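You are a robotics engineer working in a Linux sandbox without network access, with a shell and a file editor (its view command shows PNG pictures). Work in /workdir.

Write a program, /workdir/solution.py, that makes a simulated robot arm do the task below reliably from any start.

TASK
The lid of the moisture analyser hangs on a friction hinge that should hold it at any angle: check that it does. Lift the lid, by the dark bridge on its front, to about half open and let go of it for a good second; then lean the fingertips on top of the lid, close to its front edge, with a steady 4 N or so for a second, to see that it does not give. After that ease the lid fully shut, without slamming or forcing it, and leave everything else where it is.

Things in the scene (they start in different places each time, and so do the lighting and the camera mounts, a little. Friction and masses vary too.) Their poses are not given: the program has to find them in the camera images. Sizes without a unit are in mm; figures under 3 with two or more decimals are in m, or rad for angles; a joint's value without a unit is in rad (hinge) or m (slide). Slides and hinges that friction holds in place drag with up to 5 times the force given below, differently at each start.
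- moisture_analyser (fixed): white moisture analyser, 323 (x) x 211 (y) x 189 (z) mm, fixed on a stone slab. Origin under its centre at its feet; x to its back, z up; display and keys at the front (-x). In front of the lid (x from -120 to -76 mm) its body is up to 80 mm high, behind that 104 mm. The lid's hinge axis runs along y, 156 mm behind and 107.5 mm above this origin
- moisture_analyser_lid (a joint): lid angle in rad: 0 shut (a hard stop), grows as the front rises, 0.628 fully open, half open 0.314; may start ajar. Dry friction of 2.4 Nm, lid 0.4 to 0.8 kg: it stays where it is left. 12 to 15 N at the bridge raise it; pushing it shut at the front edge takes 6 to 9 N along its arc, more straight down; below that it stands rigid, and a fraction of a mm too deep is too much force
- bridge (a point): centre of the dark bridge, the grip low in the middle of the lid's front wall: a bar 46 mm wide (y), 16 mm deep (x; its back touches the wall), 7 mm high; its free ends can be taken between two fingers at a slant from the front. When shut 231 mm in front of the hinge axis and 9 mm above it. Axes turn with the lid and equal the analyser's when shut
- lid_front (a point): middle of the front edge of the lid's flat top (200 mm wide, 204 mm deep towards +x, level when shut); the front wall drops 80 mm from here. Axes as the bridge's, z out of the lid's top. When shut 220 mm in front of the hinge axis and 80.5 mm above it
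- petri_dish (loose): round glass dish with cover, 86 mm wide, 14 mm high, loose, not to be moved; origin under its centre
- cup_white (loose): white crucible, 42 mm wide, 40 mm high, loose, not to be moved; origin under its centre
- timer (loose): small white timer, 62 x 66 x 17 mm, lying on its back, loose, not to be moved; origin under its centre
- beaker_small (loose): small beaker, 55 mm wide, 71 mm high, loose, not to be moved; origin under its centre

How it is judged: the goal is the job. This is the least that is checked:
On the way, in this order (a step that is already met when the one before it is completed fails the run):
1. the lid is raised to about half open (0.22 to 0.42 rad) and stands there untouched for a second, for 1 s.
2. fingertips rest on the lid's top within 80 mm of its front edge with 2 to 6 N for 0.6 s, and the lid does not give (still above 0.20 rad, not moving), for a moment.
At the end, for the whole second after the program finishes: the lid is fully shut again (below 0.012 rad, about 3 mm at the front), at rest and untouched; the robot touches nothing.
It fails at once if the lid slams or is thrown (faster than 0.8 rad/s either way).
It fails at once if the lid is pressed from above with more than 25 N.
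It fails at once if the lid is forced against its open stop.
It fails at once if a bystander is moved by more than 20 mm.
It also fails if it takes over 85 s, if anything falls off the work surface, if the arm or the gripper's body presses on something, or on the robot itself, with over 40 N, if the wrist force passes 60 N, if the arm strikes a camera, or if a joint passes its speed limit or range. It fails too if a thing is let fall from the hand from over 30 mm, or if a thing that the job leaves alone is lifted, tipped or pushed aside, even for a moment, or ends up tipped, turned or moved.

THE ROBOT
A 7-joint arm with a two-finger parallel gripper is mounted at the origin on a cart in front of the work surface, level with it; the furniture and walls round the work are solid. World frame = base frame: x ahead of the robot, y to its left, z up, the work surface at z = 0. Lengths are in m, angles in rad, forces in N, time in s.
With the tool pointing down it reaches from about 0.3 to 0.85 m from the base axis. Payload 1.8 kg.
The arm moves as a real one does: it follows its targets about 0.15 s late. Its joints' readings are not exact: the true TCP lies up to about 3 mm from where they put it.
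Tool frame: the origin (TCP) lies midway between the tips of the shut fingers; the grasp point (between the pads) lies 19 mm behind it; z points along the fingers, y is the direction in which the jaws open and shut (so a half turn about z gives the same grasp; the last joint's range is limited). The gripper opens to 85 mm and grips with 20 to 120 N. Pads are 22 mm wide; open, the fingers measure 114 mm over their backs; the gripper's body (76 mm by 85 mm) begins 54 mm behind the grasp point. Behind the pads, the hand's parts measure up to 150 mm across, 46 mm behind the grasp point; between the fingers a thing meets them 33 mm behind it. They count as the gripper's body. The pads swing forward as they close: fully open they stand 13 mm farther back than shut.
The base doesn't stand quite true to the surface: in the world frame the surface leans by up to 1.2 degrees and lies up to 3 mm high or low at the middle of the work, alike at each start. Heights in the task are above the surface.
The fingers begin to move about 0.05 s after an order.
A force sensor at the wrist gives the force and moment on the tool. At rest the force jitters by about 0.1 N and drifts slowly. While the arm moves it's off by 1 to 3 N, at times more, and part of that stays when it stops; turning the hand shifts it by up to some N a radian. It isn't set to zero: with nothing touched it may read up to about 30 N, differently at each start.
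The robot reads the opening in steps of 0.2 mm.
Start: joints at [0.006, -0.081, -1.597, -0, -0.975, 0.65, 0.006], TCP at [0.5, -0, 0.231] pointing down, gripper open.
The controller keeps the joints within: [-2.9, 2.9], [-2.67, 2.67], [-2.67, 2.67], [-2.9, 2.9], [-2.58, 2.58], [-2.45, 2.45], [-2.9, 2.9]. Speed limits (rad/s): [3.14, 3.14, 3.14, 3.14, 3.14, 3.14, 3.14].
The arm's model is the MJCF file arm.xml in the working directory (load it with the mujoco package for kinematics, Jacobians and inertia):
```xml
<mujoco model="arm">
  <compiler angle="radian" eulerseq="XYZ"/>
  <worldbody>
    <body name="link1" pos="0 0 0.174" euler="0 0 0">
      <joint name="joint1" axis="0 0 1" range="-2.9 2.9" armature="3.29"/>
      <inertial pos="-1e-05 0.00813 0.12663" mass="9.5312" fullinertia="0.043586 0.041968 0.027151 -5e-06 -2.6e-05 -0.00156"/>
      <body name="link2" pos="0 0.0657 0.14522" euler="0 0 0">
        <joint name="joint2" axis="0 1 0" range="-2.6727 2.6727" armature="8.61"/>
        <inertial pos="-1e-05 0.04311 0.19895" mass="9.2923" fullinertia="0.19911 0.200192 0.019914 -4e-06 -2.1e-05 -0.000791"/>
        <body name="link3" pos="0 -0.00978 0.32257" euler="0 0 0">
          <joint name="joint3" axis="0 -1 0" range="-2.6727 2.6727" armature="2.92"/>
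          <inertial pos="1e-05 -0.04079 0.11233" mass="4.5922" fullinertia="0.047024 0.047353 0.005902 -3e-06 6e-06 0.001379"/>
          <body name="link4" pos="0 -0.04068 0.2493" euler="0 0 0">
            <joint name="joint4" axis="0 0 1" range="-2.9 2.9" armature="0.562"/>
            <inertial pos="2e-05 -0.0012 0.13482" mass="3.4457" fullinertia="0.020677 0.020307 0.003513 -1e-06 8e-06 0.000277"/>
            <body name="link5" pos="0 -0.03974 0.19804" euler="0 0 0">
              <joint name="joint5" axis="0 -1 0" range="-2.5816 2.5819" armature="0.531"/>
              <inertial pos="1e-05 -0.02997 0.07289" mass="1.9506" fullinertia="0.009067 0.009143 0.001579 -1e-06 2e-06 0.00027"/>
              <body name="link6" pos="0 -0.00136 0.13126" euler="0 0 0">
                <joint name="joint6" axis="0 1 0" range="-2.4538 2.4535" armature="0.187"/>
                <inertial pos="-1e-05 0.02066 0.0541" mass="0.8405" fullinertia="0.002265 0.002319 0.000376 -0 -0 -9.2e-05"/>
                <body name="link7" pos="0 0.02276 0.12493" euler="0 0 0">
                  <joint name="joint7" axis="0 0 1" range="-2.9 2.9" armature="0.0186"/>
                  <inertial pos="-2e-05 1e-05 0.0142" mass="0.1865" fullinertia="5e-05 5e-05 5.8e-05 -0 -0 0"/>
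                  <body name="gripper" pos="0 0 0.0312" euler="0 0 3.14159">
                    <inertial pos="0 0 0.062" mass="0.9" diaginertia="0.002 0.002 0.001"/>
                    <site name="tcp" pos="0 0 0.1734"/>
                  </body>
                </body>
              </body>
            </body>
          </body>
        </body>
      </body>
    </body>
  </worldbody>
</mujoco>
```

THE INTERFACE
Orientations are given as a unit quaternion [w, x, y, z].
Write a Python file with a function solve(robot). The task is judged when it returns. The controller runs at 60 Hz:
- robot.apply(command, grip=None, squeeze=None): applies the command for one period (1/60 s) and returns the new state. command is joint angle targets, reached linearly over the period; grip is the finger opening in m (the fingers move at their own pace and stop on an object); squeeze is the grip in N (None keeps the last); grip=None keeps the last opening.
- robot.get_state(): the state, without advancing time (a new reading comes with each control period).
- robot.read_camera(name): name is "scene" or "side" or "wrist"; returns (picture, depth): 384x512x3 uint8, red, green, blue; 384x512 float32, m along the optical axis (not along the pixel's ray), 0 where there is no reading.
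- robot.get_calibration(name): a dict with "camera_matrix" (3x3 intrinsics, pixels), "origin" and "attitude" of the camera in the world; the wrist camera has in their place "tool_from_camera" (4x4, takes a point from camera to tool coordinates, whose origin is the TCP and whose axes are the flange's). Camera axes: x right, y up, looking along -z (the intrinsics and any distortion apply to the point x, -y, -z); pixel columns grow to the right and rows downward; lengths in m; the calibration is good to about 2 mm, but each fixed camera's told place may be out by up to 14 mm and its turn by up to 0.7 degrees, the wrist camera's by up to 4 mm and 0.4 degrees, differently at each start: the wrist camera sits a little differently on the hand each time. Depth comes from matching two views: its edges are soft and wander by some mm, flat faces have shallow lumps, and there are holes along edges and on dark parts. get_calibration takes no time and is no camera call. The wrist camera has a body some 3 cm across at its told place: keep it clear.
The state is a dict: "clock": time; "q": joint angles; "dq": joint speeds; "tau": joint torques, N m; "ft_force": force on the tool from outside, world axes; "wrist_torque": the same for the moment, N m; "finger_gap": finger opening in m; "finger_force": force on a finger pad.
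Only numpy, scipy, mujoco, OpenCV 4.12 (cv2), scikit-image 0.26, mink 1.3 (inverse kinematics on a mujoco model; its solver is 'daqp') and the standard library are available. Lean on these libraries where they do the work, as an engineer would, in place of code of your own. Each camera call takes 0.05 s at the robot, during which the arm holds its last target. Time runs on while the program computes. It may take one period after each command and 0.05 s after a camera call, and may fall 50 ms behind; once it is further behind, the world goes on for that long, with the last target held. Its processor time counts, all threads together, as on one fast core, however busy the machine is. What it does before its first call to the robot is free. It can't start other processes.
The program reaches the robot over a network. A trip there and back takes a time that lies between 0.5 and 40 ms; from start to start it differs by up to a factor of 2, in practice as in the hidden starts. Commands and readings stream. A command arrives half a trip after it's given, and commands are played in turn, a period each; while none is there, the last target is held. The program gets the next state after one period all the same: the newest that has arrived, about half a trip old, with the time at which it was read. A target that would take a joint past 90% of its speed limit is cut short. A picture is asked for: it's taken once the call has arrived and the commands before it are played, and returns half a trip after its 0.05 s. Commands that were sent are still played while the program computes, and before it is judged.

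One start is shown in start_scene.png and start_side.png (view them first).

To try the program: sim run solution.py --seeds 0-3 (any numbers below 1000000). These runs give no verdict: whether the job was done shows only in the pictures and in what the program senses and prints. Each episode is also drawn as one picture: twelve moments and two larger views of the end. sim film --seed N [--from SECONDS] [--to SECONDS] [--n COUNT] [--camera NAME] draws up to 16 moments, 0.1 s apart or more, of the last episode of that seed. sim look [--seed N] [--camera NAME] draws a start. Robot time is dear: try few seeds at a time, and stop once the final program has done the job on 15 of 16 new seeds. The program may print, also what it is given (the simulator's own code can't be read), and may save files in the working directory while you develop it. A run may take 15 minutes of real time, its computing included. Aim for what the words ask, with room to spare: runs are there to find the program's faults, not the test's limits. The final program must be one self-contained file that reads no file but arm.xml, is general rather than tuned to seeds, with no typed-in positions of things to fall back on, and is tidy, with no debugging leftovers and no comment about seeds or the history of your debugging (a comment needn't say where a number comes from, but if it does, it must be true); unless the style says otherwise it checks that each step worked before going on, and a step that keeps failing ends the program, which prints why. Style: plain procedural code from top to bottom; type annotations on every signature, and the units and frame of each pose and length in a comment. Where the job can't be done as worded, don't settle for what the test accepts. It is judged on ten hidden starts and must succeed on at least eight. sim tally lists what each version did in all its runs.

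View /workdir/start_scene.png

View /workdir/start_side.png

```bash
cd /workdir; ls -la; sim --help; sim run --help; sim look --help; sim film --help; nproc; python -V
```

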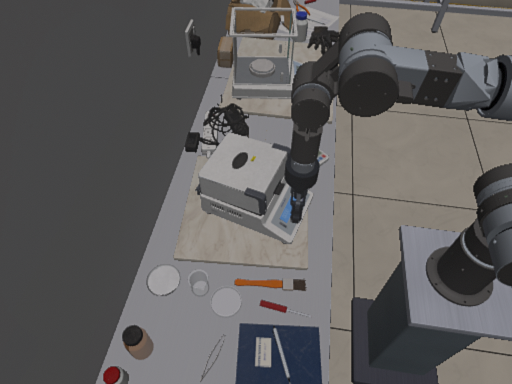

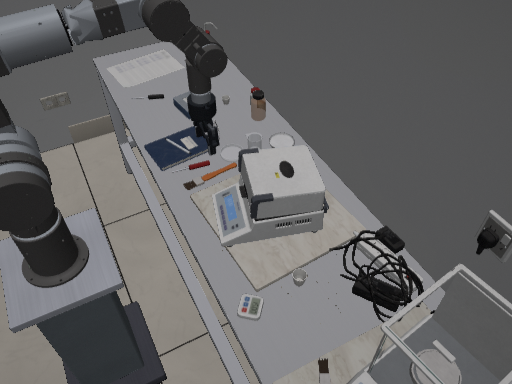

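```text
total 468
drwxr-xr-x  3 agent agent   4096 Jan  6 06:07 .
drwxr-xr-x 23 root  root    4096 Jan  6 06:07 ..
-rw-r--r--  1 agent agent   2429 Jan  1  1970 arm.xml
drwxr-xr-x  2 agent agent   4096 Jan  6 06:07 pics
-rw-r--r--  1 agent agent 227660 Jan  1  1970 start_scene.png
-rw-r--r--  1 agent agent 232066 Jan  1  1970 start_side.png
usage: sim [-h] {run,look,film,tally} ...

positional arguments:
  {run,look,film,tally}

options:
  -h, --help            show this help message and exit
usage: sim run [-h] [--seeds SEEDS] [--film] program

positional arguments:
  program

options:
  -h, --help     show this help message and exit
  --seeds SEEDS
  --film
usage: sim look [-h] [--seed SEED] [--camera CAMERA]

options:
  -h, --help       show this help message and exit
  --seed SEED
  --camera CAMERA
usage: sim film [-h] [--seed SEED] [--from START] [--to STOP] [--n N]
                [--camera CAMERA]

options:
  -h, --help       show this help message and exit
  --seed SEED
  --from START
  --to STOP
  --n N
  --camera CAMERA
4
Python 3.13.15
```

```bash
cd /workdir; for s in 1 2 3; do sim look --seed $s; done; sim look --seed 1 --camera wrist; ls pics
cat > cap.py <<'E'
import numpy as np, pickle, time
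def solve(robot):
    d={}
    s=robot.get_state(); d['state']=s; print(s)
    for n in ('scene','side','wrist'):
        d[n]=robot.read_camera(n); d[n+'_cal']=robot.get_calibration(n); print(n,d[n+'_cal'])
    pickle.dump(d,open(f'data/cap_{time.time_ns()}.pkl','wb'))
E
mkdir -p data; sim run cap.py --seeds 0-3; ls data
```

```text
picture: /workdir/pics/look_1.png
picture: /workdir/pics/look_2.png
picture: /workdir/pics/look_3.png
picture: /workdir/pics/look_4.png
look_1.png
look_2.png
look_3.png
look_4.png
seed 0: ran (1.5 s)
  peaks (forces smoothed over 0.04 s; joint_speed as a share of its limit): {'wrist_N': 0.85, 'joint_speed': 0.01}
  printed:
    {'clock': 0.0, 'q': array([ 6.15952208e-03, -7.59035027e-02, -1.60907282e+00,  1.28823980e-03,
           -9.77375312e-01,  6.50531865e-01,  6.20241621e-03]), 'dq': array([-0.00220507,  0.0194608 , -0.03299779,  0.00432326, -0.01045561,
            0.01058153,  0.00020457]), 'tau': array([ 1.49268779e-02, -3.28274876e+01,  3.70020426e+01, -1.70713829e+00,
            2.21444231e+00, -2.13301202e-02,  1.27968324e-02]), 'ft_force': array([  6.73980815,  13.04655315, -21.8588855 ]), 'wrist_torque': array([ 0.24060859, -0.18930423, -0.04109548]), 'finger_force': 0.0, 'finger_gap': 0.085386}
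    scene {'camera_matrix': array([[377.03574919,   0.        , 254.61311678],
           [  0.        , 377.03574919, 189.71564445],
           [  0.        ,   0.        ,   1.        ]]), 'origin': array([0.54661272, 0.55020511, 1.00380131]), 'attitude': array([-0.03430319, -0.0095073 ,  0.32493775,  0.94506527])}
    side {'camera_matrix': array([[446.62248808,   0.        , 261.52191782],
           [  0.        , 446.62248808, 185.66101108],
           [  0.        ,   0.        ,   1.        ]]), 'origin': array([ 0.17937574, -0.92673608,  1.08624787]), 'attitude': array([ 0.89471356,  0.36481505, -0.08098937, -0.24461878])}
    wrist {'camera_matrix': array([[309.14711063,   0.        , 256.80264395],
           [  0.        , 309.14711063, 184.24310324],
           [  0.        ,   0.        ,   1.        ]]), 'tool_from_camera': array([[ 3.18612622e-04,  9.64541097e-01,  2.63932511e-01,
             6.68466299e-02],
           [ 9.99999915e-01, -2.38064575e-04, -3.37167741e-04,
            -2.90081289e-03],
           [-2.62379162e-04,  2.63932596e-01, -9.64541091e-01,
            -1.43442900e-01],
           [ 0.00000000e+00,  0.00000000e+00,  0.00000000e+00,
             1.00000000e+00]])}
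seed 1: ran (1.52 s)
  peaks (forces smoothed over 0.04 s; joint_speed as a share of its limit): {'wrist_N': 0.85, 'joint_speed': 0.01}
  printed:
    {'clock': 0.0, 'q': array([ 6.16084341e-03, -7.59022918e-02, -1.60907466e+00,  1.28692456e-03,
           -9.77374939e-01,  6.50535360e-01,  6.19980451e-03]), 'dq': array([-0.00199475,  0.01999492, -0.03025383,  0.00556747, -0.01027508,
            0.00948983,  0.00061662]), 'tau': array([ 1.67898832e-02, -3.28136251e+01,  3.70087069e+01, -1.69063650e+00,
            2.22679087e+00, -1.60059378e-02,  1.25797825e-02]), 'ft_force': array([  1.96844243, -12.37160744,  -5.63482708]), 'wrist_torque': array([-0.03623437,  0.06915186, -0.18424848]), 'finger_force': 0.0, 'finger_gap': 0.085386}
    scene {'camera_matrix': array([[377.03574919,   0.        , 254.61311678],
           [  0.        , 377.03574919, 189.71564445],
           [  0.        ,   0.        ,   1.        ]]), 'origin': array([0.56617157, 0.57089821, 0.99841859]), 'attitude': array([-0.0658641 , -0.01687617,  0.32035522,  0.9448543 ])}
    side {'camera_matrix': array([[446.62248808,   0.        , 261.52191782],
           [  0.        , 446.62248808, 185.66101108],
           [  0.        ,   0.        ,   1.        ]]), 'origin': array([ 0.19752009, -0.92244403,  1.11013509]), 'attitude': array([ 0.90325522,  0.34856983, -0.08089401, -0.23682325])}
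    wrist {'camera_matrix': array([[309.14711063,   0.        , 256.80264395],
           [  0.        , 309.14711063, 184.24310324],
           [  0.        ,   0.        ,   1.        ]]), 'tool_from_camera': array([[ 3.18612622e-04,  9.64541097e-01,  2.63932511e-01,
             6.68462358e-02],
           [ 9.99999915e-01, -2.38064575e-04, -3.37167741e-04,
            -2.89744511e-03],
           [-2.62379162e-04,  2.63932596e-01, -9.64541091e-01,
            -1.43440107e-01],
           [ 0.00000000e+00,  0.00000000e+00,  0.00000000e+00,
             1.00000000e+00]])}
seed 2: ran (1.53 s)
  peaks (forces smoothed over 0.04 s; joint_speed as a share of its limit): {'wrist_N': 0.85, 'joint_speed': 0.01}
  printed:
    {'clock': 0.0, 'q': array([ 6.16262192e-03, -7.59022465e-02, -1.60907381e+00,  1.28811659e-03,
           -9.77376376e-01,  6.50536420e-01,  6.20068510e-03]), 'dq': array([ 0.00012971,  0.02056876, -0.03094477,  0.00327475, -0.01045262,
            0.00875598,  0.00017204]), 'tau': array([ 1.46767926e-02, -3.28263493e+01,  3.69879882e+01, -1.70728950e+00,
            2.21824010e+00, -2.03892901e-02, -2.19768454e-03]), 'ft_force': array([ -0.50308978,  -4.76865925, -18.74112642]), 'wrist_torque': array([ 0.32548761, -0.02365613, -0.00429443]), 'finger_force': 0.0, 'finger_gap': 0.085386}
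    scene {'camera_matrix': array([[377.03574919,   0.        , 254.61311678],
           [  0.        , 377.03574919, 189.71564445],
           [  0.        ,   0.        ,   1.        ]]), 'origin': array([0.53939398, 0.55635479, 1.00452983]), 'attitude': array([-0.06117168, -0.01218593,  0.32026244,  0.94527324])}
    side {'camera_matrix': array([[446.62248808,   0.        , 261.52191782],
           [  0.        , 446.62248808, 185.66101108],
           [  0.        ,   0.        ,   1.        ]]), 'origin': array([ 0.20476232, -0.9225878 ,  1.10653535]), 'attitude': array([ 0.89491151,  0.37127117, -0.08495764, -0.23253669])}
    wrist {'camera_matrix': array([[309.14711063,   0.        , 256.80264395],
           [  0.        , 309.14711063, 184.24310324],
           [  0.        ,   0.        ,   1.        ]]), 'tool_from_camera': array([[ 3.18612622e-04,  9.64541097e-01,  2.63932511e-01,
             6.68510958e-02],
           [ 9.99999915e-01, -2.38064575e-04, -3.37167741e-04,
            -2.89288532e-03],
           [-2.62379162e-04,  2.63932596e-01, -9.64541091e-01,
            -1.43437126e-01],
           [ 0.00000000e+00,  0.00000000e+00,  0.00000000e+00,
             1.00000000e+00]])}
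seed 3: ran (1.52 s)
  peaks (forces smoothed over 0.04 s; joint_speed as a share of its limit): {'wrist_N': 0.85, 'joint_speed': 0.01}
  printed:
    {'clock': 0.0, 'q': array([ 6.16134038e-03, -7.59024843e-02, -1.60907513e+00,  1.28796643e-03,
           -9.77373160e-01,  6.50534664e-01,  6.20110175e-03]), 'dq': array([-6.21022834e-04,  2.08526071e-02, -3.20904977e-02,  3.60960994e-03,
           -1.11494154e-02,  7.52304093e-03, -1.55190719e-05]), 'tau': array([ 2.87508730e-02, -3.28204295e+01,  3.69952257e+01, -1.71994949e+00,
            2.21787970e+00, -1.23431303e-02,  1.54729516e-02]), 'ft_force': array([ 6.13796369, -0.05616981,  0.51170195]), 'wrist_torque': array([-0.00441379, -0.08732033,  0.00423178]), 'finger_force': 0.0, 'finger_gap': 0.085386}
    scene {'camera_matrix': array([[377.03574919,   0.        , 254.61311678],
           [  0.        , 377.03574919, 189.71564445],
           [  0.        ,   0.        ,   1.        ]]), 'origin': array([0.5516166 , 0.56986361, 1.00912687]), 'attitude': array([-0.06671638, -0.00925139,  0.32396793,  0.94366738])}
    side {'camera_matrix': array([[446.62248808,   0.        , 261.52191782],
           [  0.        , 446.62248808, 185.66101108],
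           [  0.        ,   0.        ,   1.        ]]), 'origin': array([ 0.17907554, -0.92148186,  1.10498501]), 'attitude': array([ 0.90206338,  0.35828537, -0.09695177, -0.22025805])}
    wrist {'camera_matrix': array([[309.14711063,   0.        , 256.80264395],
           [  0.        , 309.14711063, 184.24310324],
           [  0.        ,   0.        ,   1.        ]]), 'tool_from_camera': array([[ 3.18612622e-04,  9.64541097e-01,  2.63932511e-01,
             6.68473055e-02],
           [ 9.99999915e-01, -2.38064575e-04, -3.37167741e-04,
            -2.89849373e-03],
           [-2.62379162e-04,  2.63932596e-01, -9.64541091e-01,
            -1.43441127e-01],
           [ 0.00000000e+00,  0.00000000e+00,  0.00000000e+00,
             1.00000000e+00]])}
4 run
cap_1799215701923053467.pkl
cap_1799215702257798002.pkl
cap_1799215703132902941.pkl
cap_1799215703364131024.pkl
```

```bash
cd /workdir; cat > v.py <<'E'
import pickle,glob,cv2,numpy as np
rows=[]
for f in sorted(glob.glob('data/cap_*.pkl')):
    d=pickle.load(open(f,'rb'))
    rows.append(np.hstack([d[n][0][...,::-1] for n in ('scene','side','wrist')]))
cv2.imwrite('pics/all.png',np.vstack(rows))
E
python v.py
```

View /workdir/pics/all.png

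View /workdir/pics/look_1.png

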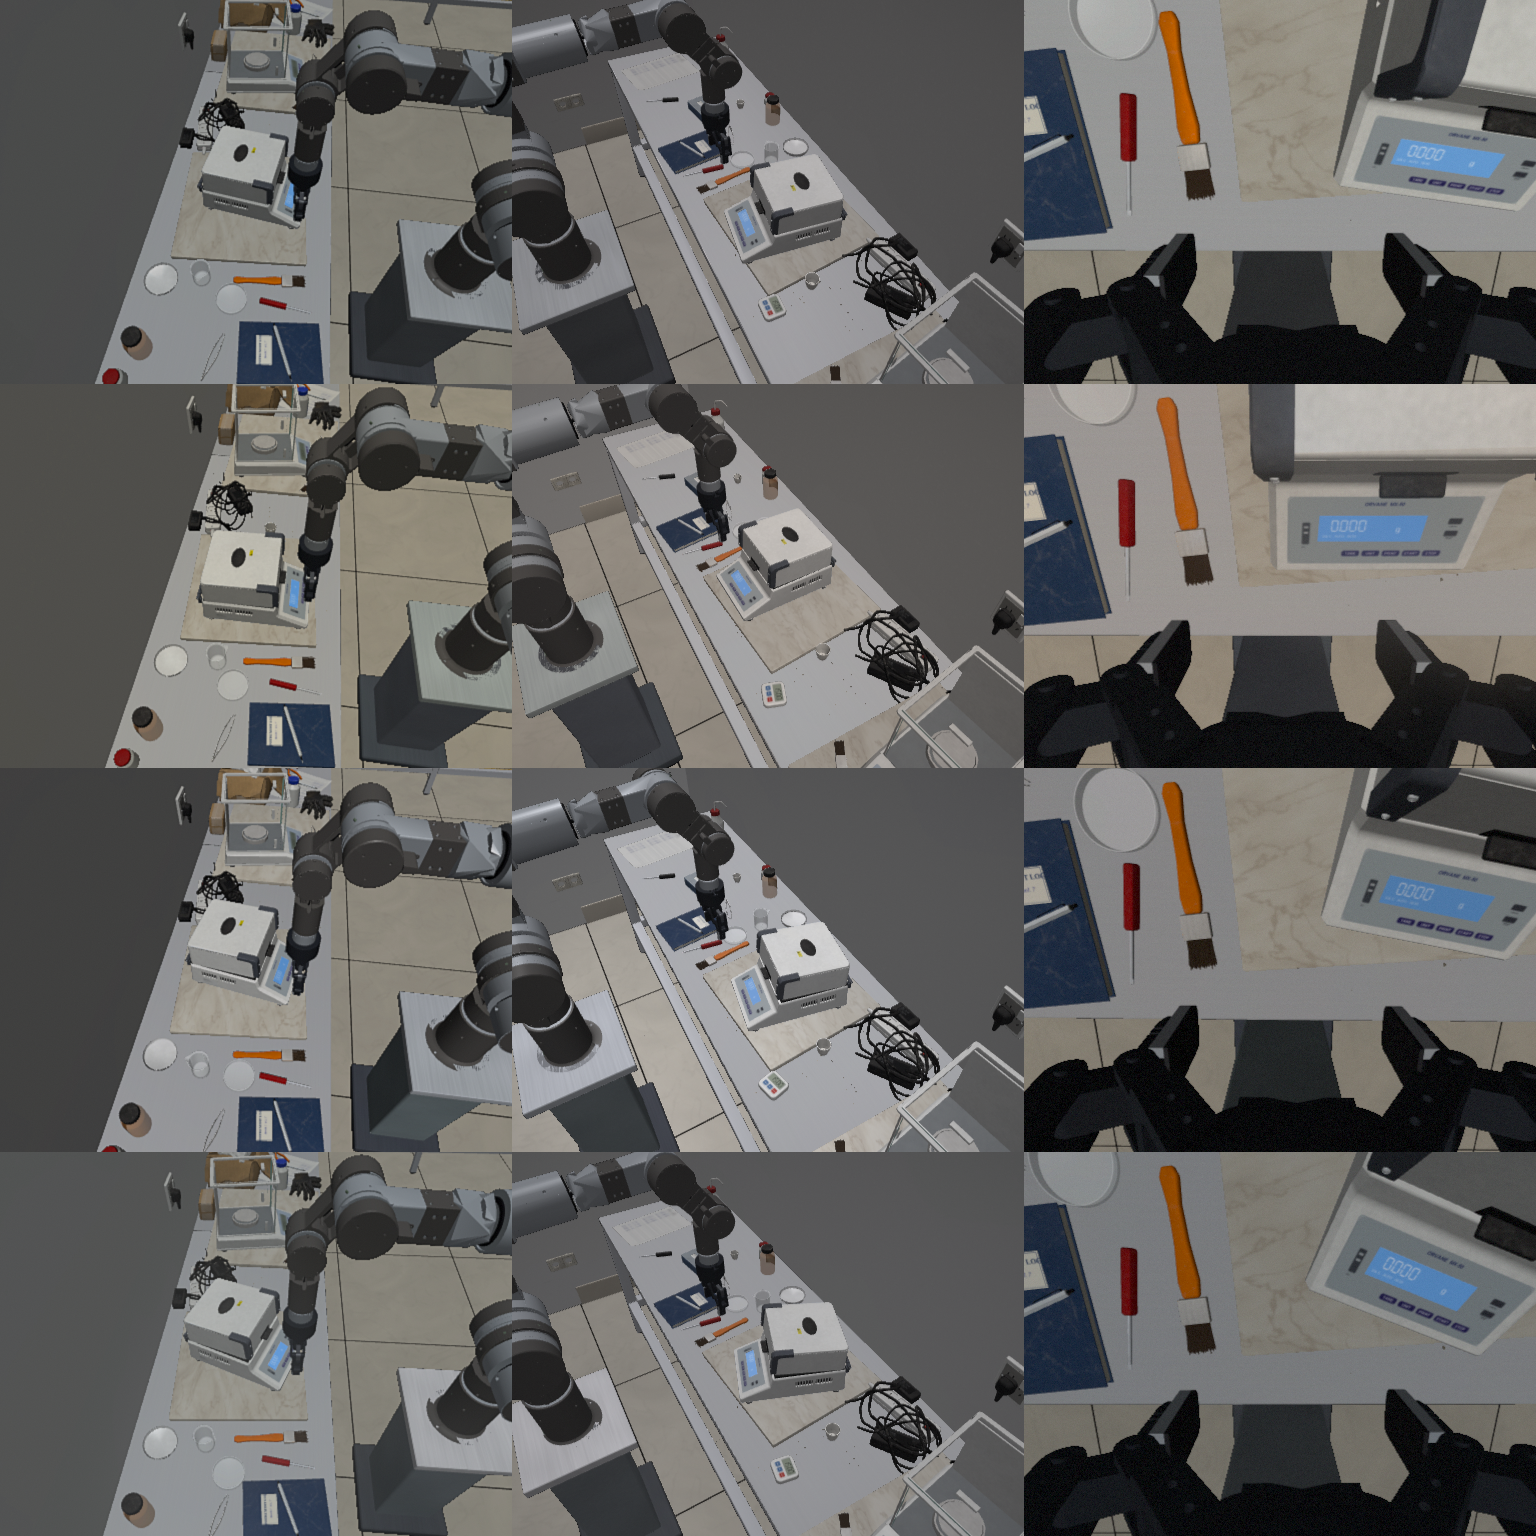

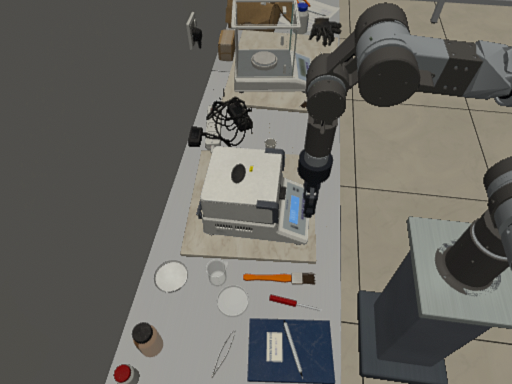

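```bash
cd /workdir; cat > lib.py <<'E'
import pickle,glob,cv2,numpy as np,mujoco
from scipy.spatial.transform import Rotation as R
M=mujoco.MjModel.from_xml_path('arm.xml');D=mujoco.MjData(M)
def fk(q):
    D.qpos[:]=q;mujoco.mj_kinematics(M,D);T=np.eye(4);T[:3,:3]=D.site_xmat[0].reshape(3,3);T[:3,3]=D.site_xpos[0];return T
def cloud(img,cal,q):
    rgb,d=img;K=cal['camera_matrix']
    if 'origin' in cal:
        T=np.eye(4);T[:3,:3]=R.from_quat(cal['attitude'],scalar_first=True).as_matrix();T[:3,3]=cal['origin']
    else:T=fk(q)@cal['tool_from_camera']
    v,u=np.mgrid[:384,:512]
    P=np.stack([(u-K[0,2])/K[0,0]*d,-(v-K[1,2])/K[1,1]*d,-d],-1)@T[:3,:3].T+T[:3,3]
    return P[d>0],rgb[d>0]
def ortho(P,C,a,b,ra,rb,s=1000,dep=None,r=1):
    im=np.zeros((int((rb[1]-rb[0])*s),int((ra[1]-ra[0])*s),3),np.uint8);im[:]=(60,20,20)
    for g in np.arange(-2,2,.05):
        cv2.line(im,(int((g-ra[0])*s),0),(int((g-ra[0])*s),9999),(110,60,60) if abs(g)>1e-6 else (0,0,200));cv2.line(im,(0,int((rb[1]-g)*s)),(9999,int((rb[1]-g)*s)),(110,60,60)if abs(g)>1e-6 else (0,0,200))
    if dep is not None:
        o=np.argsort(dep);P=P[o];C=C[o]
    u=((P[:,a]-ra[0])*s).astype(int);v=((rb[1]-P[:,b])*s).astype(int)
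    k=(u>=0)&(v>=0)&(u<im.shape[1]-r)&(v<im.shape[0]-r)
    for i in range(r):
        for j in range(r): im[v[k]+i,u[k]+j]=C[k][:,::-1]
    return im
E
cat > v.py <<'E'
from lib import *
rows=[]
for f in sorted(glob.glob('data/cap_*.pkl')):
    d=pickle.load(open(f,'rb'));row=[]
    for n in ('scene','side'):
        P,C=cloud(d[n],d[n+'_cal'],d['state']['q'])
        H=cv2.applyColorMap(np.clip(P[:,2]/.28*255,0,255).astype(np.uint8)[:,None],cv2.COLORMAP_TURBO)[:,0,::-1]
        row.append(ortho(P,H,1,0,(-.7,.4),(.35,1.05),600,P[:,2],2))
    rows.append(np.hstack(row))
cv2.imwrite('pics/all.png',np.vstack(rows))
E
python v.py; python -c "
from lib import *
print(fk([0.006, -0.081, -1.597, -0, -0.975, 0.65, 0.006]).round(3))"
```

View /workdir/pics/all.png

```text
[[ 1.     0.     0.001  0.5  ]
 [ 0.    -1.     0.    -0.   ]
 [ 0.001 -0.    -1.     0.231]
 [ 0.     0.     0.     1.   ]]
```

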